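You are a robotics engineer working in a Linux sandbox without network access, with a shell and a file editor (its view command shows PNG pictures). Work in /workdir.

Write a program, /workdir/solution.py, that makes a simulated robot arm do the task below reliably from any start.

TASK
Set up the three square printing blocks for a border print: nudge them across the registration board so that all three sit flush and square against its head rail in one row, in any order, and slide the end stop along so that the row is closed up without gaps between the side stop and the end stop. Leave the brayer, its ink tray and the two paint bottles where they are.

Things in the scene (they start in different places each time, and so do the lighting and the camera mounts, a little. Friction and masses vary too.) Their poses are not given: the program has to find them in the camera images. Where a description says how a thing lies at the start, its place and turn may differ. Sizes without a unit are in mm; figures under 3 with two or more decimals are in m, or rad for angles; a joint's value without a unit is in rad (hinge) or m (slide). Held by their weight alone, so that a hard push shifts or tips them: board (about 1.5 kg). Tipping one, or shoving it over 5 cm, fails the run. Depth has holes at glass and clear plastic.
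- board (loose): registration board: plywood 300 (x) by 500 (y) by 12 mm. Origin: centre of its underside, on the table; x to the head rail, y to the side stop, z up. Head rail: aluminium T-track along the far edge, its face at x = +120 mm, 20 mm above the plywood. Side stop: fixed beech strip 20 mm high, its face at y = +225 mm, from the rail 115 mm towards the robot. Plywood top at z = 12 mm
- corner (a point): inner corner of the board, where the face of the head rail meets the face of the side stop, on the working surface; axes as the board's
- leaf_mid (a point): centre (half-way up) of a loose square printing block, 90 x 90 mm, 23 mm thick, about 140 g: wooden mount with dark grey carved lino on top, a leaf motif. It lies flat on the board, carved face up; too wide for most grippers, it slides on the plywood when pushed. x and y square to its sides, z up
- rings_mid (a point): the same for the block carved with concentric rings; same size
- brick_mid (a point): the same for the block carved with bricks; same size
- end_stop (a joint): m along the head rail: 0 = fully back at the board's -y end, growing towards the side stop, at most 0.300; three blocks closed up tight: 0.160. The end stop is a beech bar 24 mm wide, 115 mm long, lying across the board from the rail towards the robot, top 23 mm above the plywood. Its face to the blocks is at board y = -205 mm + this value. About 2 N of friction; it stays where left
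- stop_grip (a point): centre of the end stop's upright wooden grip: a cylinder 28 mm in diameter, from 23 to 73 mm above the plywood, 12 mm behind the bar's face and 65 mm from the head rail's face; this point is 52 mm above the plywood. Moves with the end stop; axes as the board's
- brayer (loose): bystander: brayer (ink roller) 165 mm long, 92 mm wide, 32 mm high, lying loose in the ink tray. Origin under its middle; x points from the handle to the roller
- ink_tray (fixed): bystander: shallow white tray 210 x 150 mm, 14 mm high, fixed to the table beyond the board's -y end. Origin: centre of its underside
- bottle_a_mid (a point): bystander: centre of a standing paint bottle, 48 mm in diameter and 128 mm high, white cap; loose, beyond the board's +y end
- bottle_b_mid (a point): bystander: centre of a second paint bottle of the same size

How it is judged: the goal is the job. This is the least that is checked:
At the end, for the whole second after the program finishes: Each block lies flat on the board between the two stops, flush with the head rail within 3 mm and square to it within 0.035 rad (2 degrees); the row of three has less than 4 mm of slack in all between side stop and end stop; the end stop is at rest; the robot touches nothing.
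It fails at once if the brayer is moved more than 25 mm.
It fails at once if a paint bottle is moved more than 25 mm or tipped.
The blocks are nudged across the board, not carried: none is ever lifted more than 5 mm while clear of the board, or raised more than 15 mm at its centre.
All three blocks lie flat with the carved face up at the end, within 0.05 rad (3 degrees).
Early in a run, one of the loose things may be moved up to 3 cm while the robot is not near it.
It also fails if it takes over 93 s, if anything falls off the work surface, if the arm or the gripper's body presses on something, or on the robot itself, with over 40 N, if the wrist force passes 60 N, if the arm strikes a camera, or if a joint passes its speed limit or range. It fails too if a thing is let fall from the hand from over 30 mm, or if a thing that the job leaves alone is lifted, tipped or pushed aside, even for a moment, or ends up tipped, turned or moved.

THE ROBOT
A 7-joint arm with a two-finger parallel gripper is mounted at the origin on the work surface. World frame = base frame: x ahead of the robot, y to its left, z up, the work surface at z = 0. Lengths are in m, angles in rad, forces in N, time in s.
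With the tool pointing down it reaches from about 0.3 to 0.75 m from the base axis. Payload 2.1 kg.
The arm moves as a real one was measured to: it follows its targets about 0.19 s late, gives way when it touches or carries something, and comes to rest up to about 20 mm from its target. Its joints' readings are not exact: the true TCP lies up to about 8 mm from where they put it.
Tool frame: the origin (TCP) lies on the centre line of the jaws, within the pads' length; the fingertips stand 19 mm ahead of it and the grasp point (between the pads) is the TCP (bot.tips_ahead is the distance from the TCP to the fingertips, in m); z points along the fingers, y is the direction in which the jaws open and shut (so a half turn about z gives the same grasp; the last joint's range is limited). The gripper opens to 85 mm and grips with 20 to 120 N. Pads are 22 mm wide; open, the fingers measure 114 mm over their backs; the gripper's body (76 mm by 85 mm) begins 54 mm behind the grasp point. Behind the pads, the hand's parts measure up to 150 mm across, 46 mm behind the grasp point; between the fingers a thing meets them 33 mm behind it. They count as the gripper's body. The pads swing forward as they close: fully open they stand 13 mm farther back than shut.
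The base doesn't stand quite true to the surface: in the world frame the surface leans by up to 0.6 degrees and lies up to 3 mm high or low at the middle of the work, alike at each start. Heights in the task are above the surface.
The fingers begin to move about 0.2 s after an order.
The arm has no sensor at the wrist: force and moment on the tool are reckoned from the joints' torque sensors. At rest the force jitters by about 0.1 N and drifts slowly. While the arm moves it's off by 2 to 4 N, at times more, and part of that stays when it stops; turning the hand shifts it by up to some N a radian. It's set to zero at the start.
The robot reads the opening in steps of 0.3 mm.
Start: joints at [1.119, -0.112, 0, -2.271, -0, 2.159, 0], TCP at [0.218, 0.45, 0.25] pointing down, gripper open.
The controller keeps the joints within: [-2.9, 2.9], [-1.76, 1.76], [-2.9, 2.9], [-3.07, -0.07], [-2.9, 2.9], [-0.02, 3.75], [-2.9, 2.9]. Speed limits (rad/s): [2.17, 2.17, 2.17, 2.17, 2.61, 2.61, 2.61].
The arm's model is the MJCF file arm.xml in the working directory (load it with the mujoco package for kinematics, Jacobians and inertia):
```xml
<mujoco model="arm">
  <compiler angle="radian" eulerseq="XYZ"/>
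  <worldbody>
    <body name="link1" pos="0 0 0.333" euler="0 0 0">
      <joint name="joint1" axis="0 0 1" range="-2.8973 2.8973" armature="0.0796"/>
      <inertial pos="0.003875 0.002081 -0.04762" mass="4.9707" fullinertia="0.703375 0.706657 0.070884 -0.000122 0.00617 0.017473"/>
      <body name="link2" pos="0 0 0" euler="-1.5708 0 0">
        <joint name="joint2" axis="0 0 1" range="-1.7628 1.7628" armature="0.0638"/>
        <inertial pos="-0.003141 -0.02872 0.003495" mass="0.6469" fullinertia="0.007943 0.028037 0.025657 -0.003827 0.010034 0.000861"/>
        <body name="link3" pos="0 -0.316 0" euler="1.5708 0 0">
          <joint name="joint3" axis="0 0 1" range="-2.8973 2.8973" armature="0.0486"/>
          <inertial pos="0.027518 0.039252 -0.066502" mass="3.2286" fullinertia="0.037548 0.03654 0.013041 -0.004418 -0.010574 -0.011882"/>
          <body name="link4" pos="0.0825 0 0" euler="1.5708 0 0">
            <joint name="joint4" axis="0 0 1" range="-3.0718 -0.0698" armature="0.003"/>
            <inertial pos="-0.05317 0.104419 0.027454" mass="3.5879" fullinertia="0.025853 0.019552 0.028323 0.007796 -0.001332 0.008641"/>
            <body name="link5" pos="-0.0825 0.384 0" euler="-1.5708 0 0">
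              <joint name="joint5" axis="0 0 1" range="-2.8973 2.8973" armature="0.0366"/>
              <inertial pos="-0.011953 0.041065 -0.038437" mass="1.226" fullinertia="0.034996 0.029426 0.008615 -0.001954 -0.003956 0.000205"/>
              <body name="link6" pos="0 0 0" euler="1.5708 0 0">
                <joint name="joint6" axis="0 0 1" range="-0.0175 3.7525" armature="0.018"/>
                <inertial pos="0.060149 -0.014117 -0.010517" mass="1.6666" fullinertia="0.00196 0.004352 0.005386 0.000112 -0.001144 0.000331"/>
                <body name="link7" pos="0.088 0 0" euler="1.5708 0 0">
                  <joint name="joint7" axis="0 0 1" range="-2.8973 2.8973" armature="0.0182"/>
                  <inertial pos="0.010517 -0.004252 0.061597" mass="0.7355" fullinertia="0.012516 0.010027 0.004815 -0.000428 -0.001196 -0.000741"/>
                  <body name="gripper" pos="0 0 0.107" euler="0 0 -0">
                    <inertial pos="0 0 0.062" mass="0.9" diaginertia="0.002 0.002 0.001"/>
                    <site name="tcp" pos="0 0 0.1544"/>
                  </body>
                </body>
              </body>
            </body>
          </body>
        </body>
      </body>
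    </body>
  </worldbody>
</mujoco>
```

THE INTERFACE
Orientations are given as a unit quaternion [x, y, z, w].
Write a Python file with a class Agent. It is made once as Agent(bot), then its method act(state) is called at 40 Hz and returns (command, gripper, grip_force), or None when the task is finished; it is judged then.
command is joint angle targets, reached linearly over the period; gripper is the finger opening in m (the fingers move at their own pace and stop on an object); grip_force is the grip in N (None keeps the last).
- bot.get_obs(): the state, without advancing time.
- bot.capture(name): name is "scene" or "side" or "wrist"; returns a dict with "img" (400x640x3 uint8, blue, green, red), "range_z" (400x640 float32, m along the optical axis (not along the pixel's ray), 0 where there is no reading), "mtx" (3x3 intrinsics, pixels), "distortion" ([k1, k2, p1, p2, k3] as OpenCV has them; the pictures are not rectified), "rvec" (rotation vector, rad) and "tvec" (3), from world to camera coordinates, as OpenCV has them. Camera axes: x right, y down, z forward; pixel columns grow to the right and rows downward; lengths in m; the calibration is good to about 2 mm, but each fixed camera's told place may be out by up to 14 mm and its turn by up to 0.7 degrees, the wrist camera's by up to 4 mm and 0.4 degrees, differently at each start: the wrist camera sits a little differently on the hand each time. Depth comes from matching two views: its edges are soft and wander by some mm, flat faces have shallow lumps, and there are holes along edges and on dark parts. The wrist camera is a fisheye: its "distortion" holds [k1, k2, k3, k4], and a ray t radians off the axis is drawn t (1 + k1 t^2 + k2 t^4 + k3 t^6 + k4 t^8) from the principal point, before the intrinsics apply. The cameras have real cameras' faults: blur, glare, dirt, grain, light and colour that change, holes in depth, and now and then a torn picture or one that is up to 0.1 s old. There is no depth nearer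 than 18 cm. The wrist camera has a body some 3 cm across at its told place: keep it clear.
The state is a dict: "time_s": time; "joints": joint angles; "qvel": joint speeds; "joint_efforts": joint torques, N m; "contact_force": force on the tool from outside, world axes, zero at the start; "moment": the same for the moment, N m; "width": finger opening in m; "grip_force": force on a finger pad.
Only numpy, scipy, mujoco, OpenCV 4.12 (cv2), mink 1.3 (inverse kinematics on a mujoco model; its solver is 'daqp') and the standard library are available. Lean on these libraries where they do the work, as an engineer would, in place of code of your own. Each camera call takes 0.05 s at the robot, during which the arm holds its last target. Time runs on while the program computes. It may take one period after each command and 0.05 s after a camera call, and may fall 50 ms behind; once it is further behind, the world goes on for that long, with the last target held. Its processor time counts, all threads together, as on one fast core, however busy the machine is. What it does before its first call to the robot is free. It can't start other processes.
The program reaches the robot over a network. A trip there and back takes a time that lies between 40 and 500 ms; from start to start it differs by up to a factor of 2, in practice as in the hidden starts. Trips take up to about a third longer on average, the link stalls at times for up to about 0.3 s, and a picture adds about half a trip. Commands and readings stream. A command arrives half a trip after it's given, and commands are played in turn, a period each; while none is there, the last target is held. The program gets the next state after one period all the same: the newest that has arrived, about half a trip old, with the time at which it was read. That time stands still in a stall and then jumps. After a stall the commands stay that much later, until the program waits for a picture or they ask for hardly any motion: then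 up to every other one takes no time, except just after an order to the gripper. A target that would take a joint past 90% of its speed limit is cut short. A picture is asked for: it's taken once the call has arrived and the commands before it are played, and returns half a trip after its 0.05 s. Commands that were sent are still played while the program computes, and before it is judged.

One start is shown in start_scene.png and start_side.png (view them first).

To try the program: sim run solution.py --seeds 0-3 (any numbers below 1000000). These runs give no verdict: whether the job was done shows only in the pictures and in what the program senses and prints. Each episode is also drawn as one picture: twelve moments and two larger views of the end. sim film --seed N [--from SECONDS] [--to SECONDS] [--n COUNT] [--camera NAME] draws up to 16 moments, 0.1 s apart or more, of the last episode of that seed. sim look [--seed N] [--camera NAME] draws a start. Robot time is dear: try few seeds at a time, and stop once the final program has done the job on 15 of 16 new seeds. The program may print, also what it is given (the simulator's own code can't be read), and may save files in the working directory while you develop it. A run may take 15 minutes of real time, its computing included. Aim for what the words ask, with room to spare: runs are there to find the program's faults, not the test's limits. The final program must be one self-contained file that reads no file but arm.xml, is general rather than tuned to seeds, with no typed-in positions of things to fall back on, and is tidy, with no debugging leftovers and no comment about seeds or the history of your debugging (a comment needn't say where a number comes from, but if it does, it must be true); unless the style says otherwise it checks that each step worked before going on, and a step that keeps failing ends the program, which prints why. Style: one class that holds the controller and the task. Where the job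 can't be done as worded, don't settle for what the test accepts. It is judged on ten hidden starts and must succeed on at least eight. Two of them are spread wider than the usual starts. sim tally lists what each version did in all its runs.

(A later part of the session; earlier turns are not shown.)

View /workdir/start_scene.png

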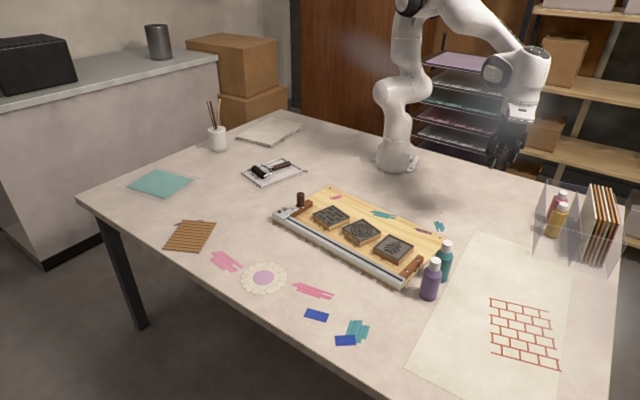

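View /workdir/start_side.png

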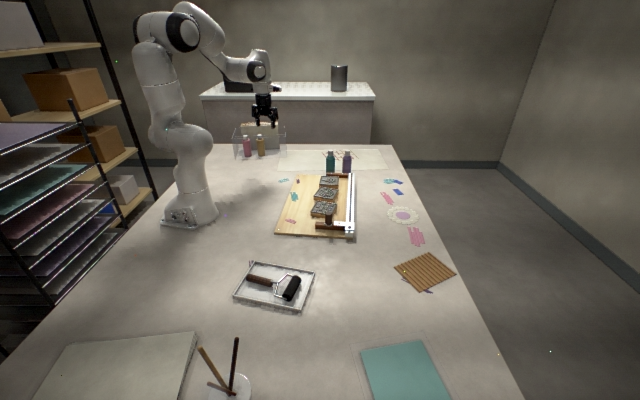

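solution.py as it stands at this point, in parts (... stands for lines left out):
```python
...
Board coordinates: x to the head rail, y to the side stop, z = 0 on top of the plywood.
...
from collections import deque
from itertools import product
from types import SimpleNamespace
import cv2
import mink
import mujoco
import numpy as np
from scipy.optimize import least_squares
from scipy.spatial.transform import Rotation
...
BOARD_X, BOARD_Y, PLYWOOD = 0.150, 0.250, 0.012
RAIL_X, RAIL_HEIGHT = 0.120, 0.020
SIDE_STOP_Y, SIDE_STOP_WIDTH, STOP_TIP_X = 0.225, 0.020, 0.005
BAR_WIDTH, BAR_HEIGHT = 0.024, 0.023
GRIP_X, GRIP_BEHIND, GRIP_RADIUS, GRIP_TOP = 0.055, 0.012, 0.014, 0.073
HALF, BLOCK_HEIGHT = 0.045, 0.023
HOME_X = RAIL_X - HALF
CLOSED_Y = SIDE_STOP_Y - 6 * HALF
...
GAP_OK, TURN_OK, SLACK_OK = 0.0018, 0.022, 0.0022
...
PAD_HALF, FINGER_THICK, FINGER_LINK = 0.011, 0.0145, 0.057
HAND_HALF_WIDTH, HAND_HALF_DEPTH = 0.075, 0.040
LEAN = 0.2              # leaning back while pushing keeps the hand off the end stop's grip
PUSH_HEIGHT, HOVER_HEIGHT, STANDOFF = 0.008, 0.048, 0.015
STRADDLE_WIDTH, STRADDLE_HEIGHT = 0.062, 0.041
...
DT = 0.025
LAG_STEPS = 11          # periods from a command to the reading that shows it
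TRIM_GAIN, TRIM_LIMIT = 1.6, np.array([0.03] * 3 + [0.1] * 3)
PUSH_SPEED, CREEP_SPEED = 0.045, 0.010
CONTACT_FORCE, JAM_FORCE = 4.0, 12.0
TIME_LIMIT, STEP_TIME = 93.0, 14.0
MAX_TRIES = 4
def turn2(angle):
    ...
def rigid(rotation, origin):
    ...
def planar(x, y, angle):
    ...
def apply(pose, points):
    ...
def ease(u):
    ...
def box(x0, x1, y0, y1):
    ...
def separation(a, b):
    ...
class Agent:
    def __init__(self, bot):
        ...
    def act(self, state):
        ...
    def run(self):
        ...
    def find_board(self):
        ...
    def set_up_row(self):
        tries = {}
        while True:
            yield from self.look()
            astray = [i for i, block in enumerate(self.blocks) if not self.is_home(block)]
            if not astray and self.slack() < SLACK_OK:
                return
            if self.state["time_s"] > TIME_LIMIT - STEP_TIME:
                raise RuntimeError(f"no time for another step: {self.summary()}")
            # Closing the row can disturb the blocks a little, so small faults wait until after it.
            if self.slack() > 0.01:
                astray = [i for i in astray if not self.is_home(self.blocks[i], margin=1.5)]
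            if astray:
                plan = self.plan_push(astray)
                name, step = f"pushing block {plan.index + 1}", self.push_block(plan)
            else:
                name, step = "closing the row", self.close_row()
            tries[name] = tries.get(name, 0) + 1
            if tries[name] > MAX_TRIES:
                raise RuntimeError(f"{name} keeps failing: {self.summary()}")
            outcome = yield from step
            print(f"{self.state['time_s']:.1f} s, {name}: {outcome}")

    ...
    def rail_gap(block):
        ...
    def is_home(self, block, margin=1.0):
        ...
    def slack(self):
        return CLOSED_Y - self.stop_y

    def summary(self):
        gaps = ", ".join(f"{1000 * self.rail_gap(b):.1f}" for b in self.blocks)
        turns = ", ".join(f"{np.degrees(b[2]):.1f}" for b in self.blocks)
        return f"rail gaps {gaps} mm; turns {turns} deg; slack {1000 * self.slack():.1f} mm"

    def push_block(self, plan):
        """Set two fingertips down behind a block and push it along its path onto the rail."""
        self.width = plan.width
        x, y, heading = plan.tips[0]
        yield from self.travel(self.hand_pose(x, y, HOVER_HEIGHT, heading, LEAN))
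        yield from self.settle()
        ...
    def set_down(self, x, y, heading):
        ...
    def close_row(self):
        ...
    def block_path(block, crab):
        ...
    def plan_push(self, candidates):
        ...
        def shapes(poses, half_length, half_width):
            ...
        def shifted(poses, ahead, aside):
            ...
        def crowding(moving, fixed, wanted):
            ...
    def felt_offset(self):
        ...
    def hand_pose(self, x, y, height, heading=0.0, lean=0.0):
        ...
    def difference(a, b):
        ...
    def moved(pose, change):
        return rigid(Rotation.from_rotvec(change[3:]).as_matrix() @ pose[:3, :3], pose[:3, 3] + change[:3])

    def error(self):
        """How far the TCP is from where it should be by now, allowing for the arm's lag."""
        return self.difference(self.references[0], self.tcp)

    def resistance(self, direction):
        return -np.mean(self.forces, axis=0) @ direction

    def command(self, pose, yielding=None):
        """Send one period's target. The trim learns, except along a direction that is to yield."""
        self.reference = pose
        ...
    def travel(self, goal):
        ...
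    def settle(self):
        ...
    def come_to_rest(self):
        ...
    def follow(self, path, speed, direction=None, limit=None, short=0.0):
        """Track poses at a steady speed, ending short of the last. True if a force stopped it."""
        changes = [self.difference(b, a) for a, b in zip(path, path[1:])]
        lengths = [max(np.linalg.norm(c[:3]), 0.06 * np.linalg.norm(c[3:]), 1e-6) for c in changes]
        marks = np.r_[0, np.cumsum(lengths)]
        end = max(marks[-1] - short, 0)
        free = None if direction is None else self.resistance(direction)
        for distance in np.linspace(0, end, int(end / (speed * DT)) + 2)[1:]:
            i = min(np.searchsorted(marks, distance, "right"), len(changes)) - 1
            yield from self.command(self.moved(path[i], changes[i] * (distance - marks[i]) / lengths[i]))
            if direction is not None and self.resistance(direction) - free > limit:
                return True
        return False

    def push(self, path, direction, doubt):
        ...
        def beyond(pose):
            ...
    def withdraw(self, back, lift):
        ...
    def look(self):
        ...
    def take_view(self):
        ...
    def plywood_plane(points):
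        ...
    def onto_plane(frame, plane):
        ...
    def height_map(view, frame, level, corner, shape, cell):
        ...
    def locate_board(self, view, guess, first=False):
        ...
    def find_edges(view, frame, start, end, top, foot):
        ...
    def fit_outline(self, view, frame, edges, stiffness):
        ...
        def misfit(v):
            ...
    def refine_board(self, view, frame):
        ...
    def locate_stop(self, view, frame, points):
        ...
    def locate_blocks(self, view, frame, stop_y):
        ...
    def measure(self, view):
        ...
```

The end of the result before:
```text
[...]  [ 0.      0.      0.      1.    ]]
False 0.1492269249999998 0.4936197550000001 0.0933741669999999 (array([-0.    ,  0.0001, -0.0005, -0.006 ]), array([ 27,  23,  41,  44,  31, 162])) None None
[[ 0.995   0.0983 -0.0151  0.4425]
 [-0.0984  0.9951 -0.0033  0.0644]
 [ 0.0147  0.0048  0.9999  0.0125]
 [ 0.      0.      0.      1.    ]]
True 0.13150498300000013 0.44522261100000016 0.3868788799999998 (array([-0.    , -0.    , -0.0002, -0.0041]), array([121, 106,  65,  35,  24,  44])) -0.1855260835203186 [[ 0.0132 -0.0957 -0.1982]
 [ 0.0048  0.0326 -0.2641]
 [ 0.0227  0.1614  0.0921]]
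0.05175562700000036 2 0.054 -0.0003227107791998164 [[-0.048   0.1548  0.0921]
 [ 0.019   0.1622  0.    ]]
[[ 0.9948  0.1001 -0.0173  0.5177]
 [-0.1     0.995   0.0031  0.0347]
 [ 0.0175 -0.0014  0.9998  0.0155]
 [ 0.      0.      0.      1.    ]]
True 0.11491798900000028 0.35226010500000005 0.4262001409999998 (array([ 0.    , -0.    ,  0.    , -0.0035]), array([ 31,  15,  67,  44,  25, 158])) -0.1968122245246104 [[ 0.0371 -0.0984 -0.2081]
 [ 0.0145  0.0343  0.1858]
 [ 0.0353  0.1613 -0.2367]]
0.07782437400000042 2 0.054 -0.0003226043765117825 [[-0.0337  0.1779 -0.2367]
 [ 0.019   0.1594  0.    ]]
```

```bash
cd /workdir; cat > tail.py <<'E'

import pickle, time as _t
_Base = Agent
class _Bot:
    def __init__(s,b): s.b=b; s.tips_ahead=b.tips_ahead; s.caps=[]
    def capture(s,n):
        c=s.b.capture(n); s.caps.append(c); return c
class Agent(_Base):
    def __init__(s,bot):
        super().__init__(_Bot(bot)); s.log=[]; s.meas=[]
    def measure(s,v):
        g=s.board.copy(); ok=super().measure(v)
        s.meas.append((len(s.bot.caps)-1,g,ok,s.board.copy(),s.blocks,s.stop_y))
        print('  look %.1f'%s.state['time_s'],ok,(s.board[:3,3]*1000).round(1),np.degrees(np.arctan2(s.board[1,0],s.board[0,0])).round(2), s.summary() if ok else '', (s.blocks[:,1]*1000).round() if ok else '', (s.felt_offset()*1000).round(1))
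        return ok
    def plan_push(s,c):
        p=super().plan_push(c); print('  plan',p.index,p.width,round(p.cost*1000,1),(p.tips[[0,-1]]*1000).round().tolist(), 'tall',np.abs(s.tall[:,1]).min(initial=1).round(3)); return p
    def act(s,st):
        r=super().act(st)
        g=s.task; names=[]
        while g is not None and getattr(g,'gi_frame',None) is not None: names.append(g.gi_code.co_name); g=g.gi_yieldfrom
        s.log.append(dict(st=st,tcp=s.tcp,ref=s.reference,trim=s.trim.copy(),q=s.target.q.copy(),board=s.board,ph='/'.join(names[2:]),he=s.felt_offset()))
        if r is None:
            f='data/r%d.pkl'%(_t.time()*10%1e7); pickle.dump((s.bot.caps,s.log,s.meas),open(f,'wb')); print(f)
        return r
E
cat solution.py tail.py > dev.py; time sim run dev.py --seeds 1-2
```

```text
seed 1: ran (60.58 s, 0.16 s of it while the program computed)
  peaks (forces smoothed over 0.04 s; joint_speed as a share of its limit): {'wrist_N': 5.68, 'joint_speed': 0.52}
  printed:
      look 4.8 True [556.5 -37.3  13.6] 10.67 rail gaps 67.5, 55.5, 68.5 mm; turns 1.8, -2.0, -2.7 deg; slack 154.6 mm [-94.  26. 159.] [0. 0. 0.]
      plan 2 0.054 -0.3 [[-64.0, 163.0, -47.0], [19.0, 159.0, 0.0]] tall 1.0
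    16.2 s, pushing block 3: no contact
      look 18.3 True [565.8 -33.3  14.1] 8.55 rail gaps 67.5, 55.1, 0.3 mm; turns 1.2, -3.0, 0.2 deg; slack 154.6 mm [-94.  25. 161.] [0.  0.  2.3]
      plan 1 0.054 -0.1 [[-51.0, 29.0, -52.0], [19.0, 25.0, 0.0]] tall 1.0
    25.7 s, pushing block 2: contact
      look 27.6 True [566.  -34.2  13.8] 8.53 rail gaps 68.1, 1.1, 0.5 mm; turns 1.2, -0.1, 0.2 deg; slack 154.6 mm [-94.  28. 161.] [-3.6  0.   2.3]
      plan 0 0.054 0.2 [[-64.0, -95.0, 21.0], [19.0, -94.0, 0.0]] tall 1.0
    36.1 s, pushing block 1: contact
      look 38.2 True [571.5 -33.7  14. ] 9.39 rail gaps 1.7, 1.6, -0.0 mm; turns -0.9, -0.2, 0.2 deg; slack 155.5 mm [-91.  27. 161.] [-2.8  0.   2.3]
    50.0 s, closing the row: no contact
      look 51.5 True [565.8 -20.   13.7] 9.52 rail gaps 2.0, 1.8, 0.6 mm; turns -0.1, -0.5, 0.5 deg; slack -0.8 mm [  0.  90. 180.] [-2.8  0.   2.3]
      plan 0 0.036 36.0 [[2.0, 0.0, -2.0], [19.0, 0.0, 0.0]] tall 1.0
    57.1 s, pushing block 1: contact
      look 59.0 True [566.7 -19.5  13.9] 9.54 rail gaps 1.2, 1.7, 0.6 mm; turns -0.6, -0.0, 0.9 deg; slack 0.3 mm [  0.  90. 180.] [-3.6  0.   2.3]
    done at 59.0 s: rail gaps 1.2, 1.7, 0.6 mm; turns -0.6, -0.0, 0.9 deg; slack 0.3 mm
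    data/r2170110.pkl
seed 2: ran (81.69 s, 0.47 s of it while the program computed)
  peaks (forces smoothed over 0.04 s; joint_speed as a share of its limit): {'wrist_N': 14.53, 'joint_speed': 0.66}
  printed:
      look 4.9 True [438.3  63.7  11.9] -7.16 rail gaps 62.1, 70.4, 52.0 mm; turns -11.6, -14.7, 4.1 deg; slack 140.5 mm [-95.  33. 162.] [0. 0. 0.]
      plan 2 0.054 -0.3 [[-48.0, 157.0, 71.0], [19.0, 163.0, 0.0]] tall 1.0
    14.1 s, pushing block 3: contact
      look 16.0 True [438.4  64.3  12.2] -7.23 rail gaps 61.8, 70.4, 0.0 mm; turns -11.9, -15.3, 0.2 deg; slack 140.8 mm [-95.  32. 164.] [-3.8  0.   2.2]
      plan 1 0.054 -0.1 [[-64.0, 51.0, -267.0], [19.0, 29.0, 0.0]] tall 1.0
    23.1 s, pushing block 2: contact
      look 25.3 True [439.5  63.8  12.3] -7.24 rail gaps 62.0, 2.5, 0.4 mm; turns -11.8, -0.6, -0.8 deg; slack 140.5 mm [-95.  30. 164.] [-5.5  0.   2.2]
      plan 0 0.054 0.2 [[-57.0, -81.0, -206.0], [19.0, -97.0, 0.0]] tall 1.0
    32.4 s, pushing block 1: contact
      look 34.7 True [439.1  63.7  12.2] -7.24 rail gaps 1.0, 2.1, -0.3 mm; turns 1.1, -0.5, -1.0 deg; slack 140.3 mm [-93.  30. 164.] [-7.3  0.   2.2]
    45.9 s, closing the row: no contact
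      look 47.5 True [442.4  85.3  12.4] -5.64 rail gaps 1.9, 3.0, 1.9 mm; turns 1.3, 2.4, 1.4 deg; slack 2.1 mm [ -2.  88. 180.] [-7.3  0.   2.2]
      plan 1 0.036 32.9 [[1.0, 85.0, 42.0], [19.0, 88.0, 0.0]] tall 1.0
    52.9 s, pushing block 2: contact
      look 54.9 True [442.5  85.7  12.5] -5.53 rail gaps 1.5, 0.7, 1.2 mm; turns 1.7, 1.2, 1.6 deg; slack 2.6 mm [ -2.  90. 180.] [-7.5  0.   2.2]
      plan 0 0.036 30.5 [[3.0, -4.0, 29.0], [19.0, -2.0, 0.0]] tall 1.0
    62.0 s, pushing block 1: contact
      look 64.0 True [443.1  85.9  12.6] -5.61 rail gaps 0.4, 1.1, 1.7 mm; turns 1.2, -0.8, 0.1 deg; slack 2.8 mm [ -2.  88. 180.] [-7.3  0.   2.2]
    71.3 s, closing the row: contact
      look 72.8 True [442.4  86.1  12.4] -5.59 rail gaps 1.2, 0.8, 0.8 mm; turns 1.6, 0.6, -0.6 deg; slack 0.2 mm [ -0.  90. 180.] [-7.3  0.   2.2]
      plan 0 0.036 34.7 [[3.0, -2.0, 28.0], [19.0, -0.0, 0.0]] tall 1.0
    78.1 s, pushing block 1: contact
      look 80.1 True [442.7  86.1  12.5] -5.58 rail gaps 1.0, 1.4, 1.3 mm; turns 0.4, -0.7, 0.2 deg; slack 0.3 mm [ -0.  90. 180.] [-7.5  0.   2.2]
    done at 80.1 s: rail gaps 1.0, 1.4, 1.3 mm; turns 0.4, -0.7, 0.2 deg; slack 0.3 mm
    data/r2170595.pkl
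seed 1 drawn, picture: /workdir/pics/film_5_1.png
seed 2 drawn, picture: /workdir/pics/film_5_2.png
2 run

real	3m39.639s
user	0m0.050s
sys	0m0.035s
```

```bash
cd /workdir; python -c "import matplotlib" ; cat > pl.py <<'E'
import pickle,sys,numpy as np,cv2
def panel(t,ys,lo,hi,title,W=800,H=170,marks=()):
    im=np.full((H,W,3),255,'u1'); X=lambda a:((a-t[0])/(t[-1]-t[0])*(W-1)).astype(int); Y=lambda a:((hi-np.clip(a,lo,hi))/(hi-lo)*(H-1)).astype(int)
    st=2 if hi-lo<=24 else 10
    for g in np.arange(np.ceil(lo/st)*st,hi,st): cv2.line(im,(0,int(Y(g))),(W,int(Y(g))),(225,)*3 if g else (120,)*3); cv2.putText(im,'%d'%g,(0,int(Y(g))),0,.3,(0,0,0))
    for g in np.arange(np.ceil(t[0]),t[-1]): cv2.line(im,(int(X(g)),0),(int(X(g)),H),(225,)*3); cv2.putText(im,'%d'%g,(int(X(g)),H-3),0,.3,(0,0,0))
    for m,n in marks: cv2.line(im,(int(X(m)),0),(int(X(m)),H),(200,100,200))
    for y,c in zip(ys,[(0,0,255),(0,150,0),(255,0,0),(0,0,0),(0,180,220)]): cv2.polylines(im,[np.c_[X(t),Y(y)].astype('i4')],False,c)
    cv2.putText(im,title,(30,12),0,.4,(0,0,0)); im[-1]=0; return im
caps,log,meas=pickle.load(open(sys.argv[1],'rb'))
ph=[l['ph'] for l in log]; act=np.array([p.startswith(('push_block','close_row')) and 'travel' not in p for p in ph])
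e=np.flatnonzero(np.diff(np.r_[0,act,0])).reshape(-1,2); rows=[]
for a,b in e[:6]:
    L=log[a:b+8]; R=L[0]['board'][:3,:3]; t=np.arange(a,a+len(L))*.025
    p=np.array([l['tcp'][:3,3] for l in L])@R*1000; r=np.array([l['ref'][:3,3] for l in log[a-11:a-11+len(L)]])@R*1000
    F=-np.array([l['st']['contact_force'] for l in L])@R; F-=F[0]
    mk=[(t[i],0) for i in range(1,len(L)) if L[i]['ph']!=L[i-1]['ph']]
    rows.append(np.hstack([panel(t,(r-p).T,-10,12,'ref-tcp xyz',marks=mk,H=220),panel(t,F.T,-8,12,'resistance '+ph[a],marks=mk,H=220)]))
cv2.imwrite(sys.argv[2],np.vstack(rows))
E
python pl.py data/r2170110.pkl pics/a.png; python pl.py data/r2170595.pkl pics/b.png
```

View /workdir/pics/a.png

View /workdir/pics/b.png

View /workdir/pics/film_5_2.png

```text
Traceback (most recent call last):
  File "<string>", line 1, in <module>
    import matplotlib
ModuleNotFoundError: No module named 'matplotlib'
```

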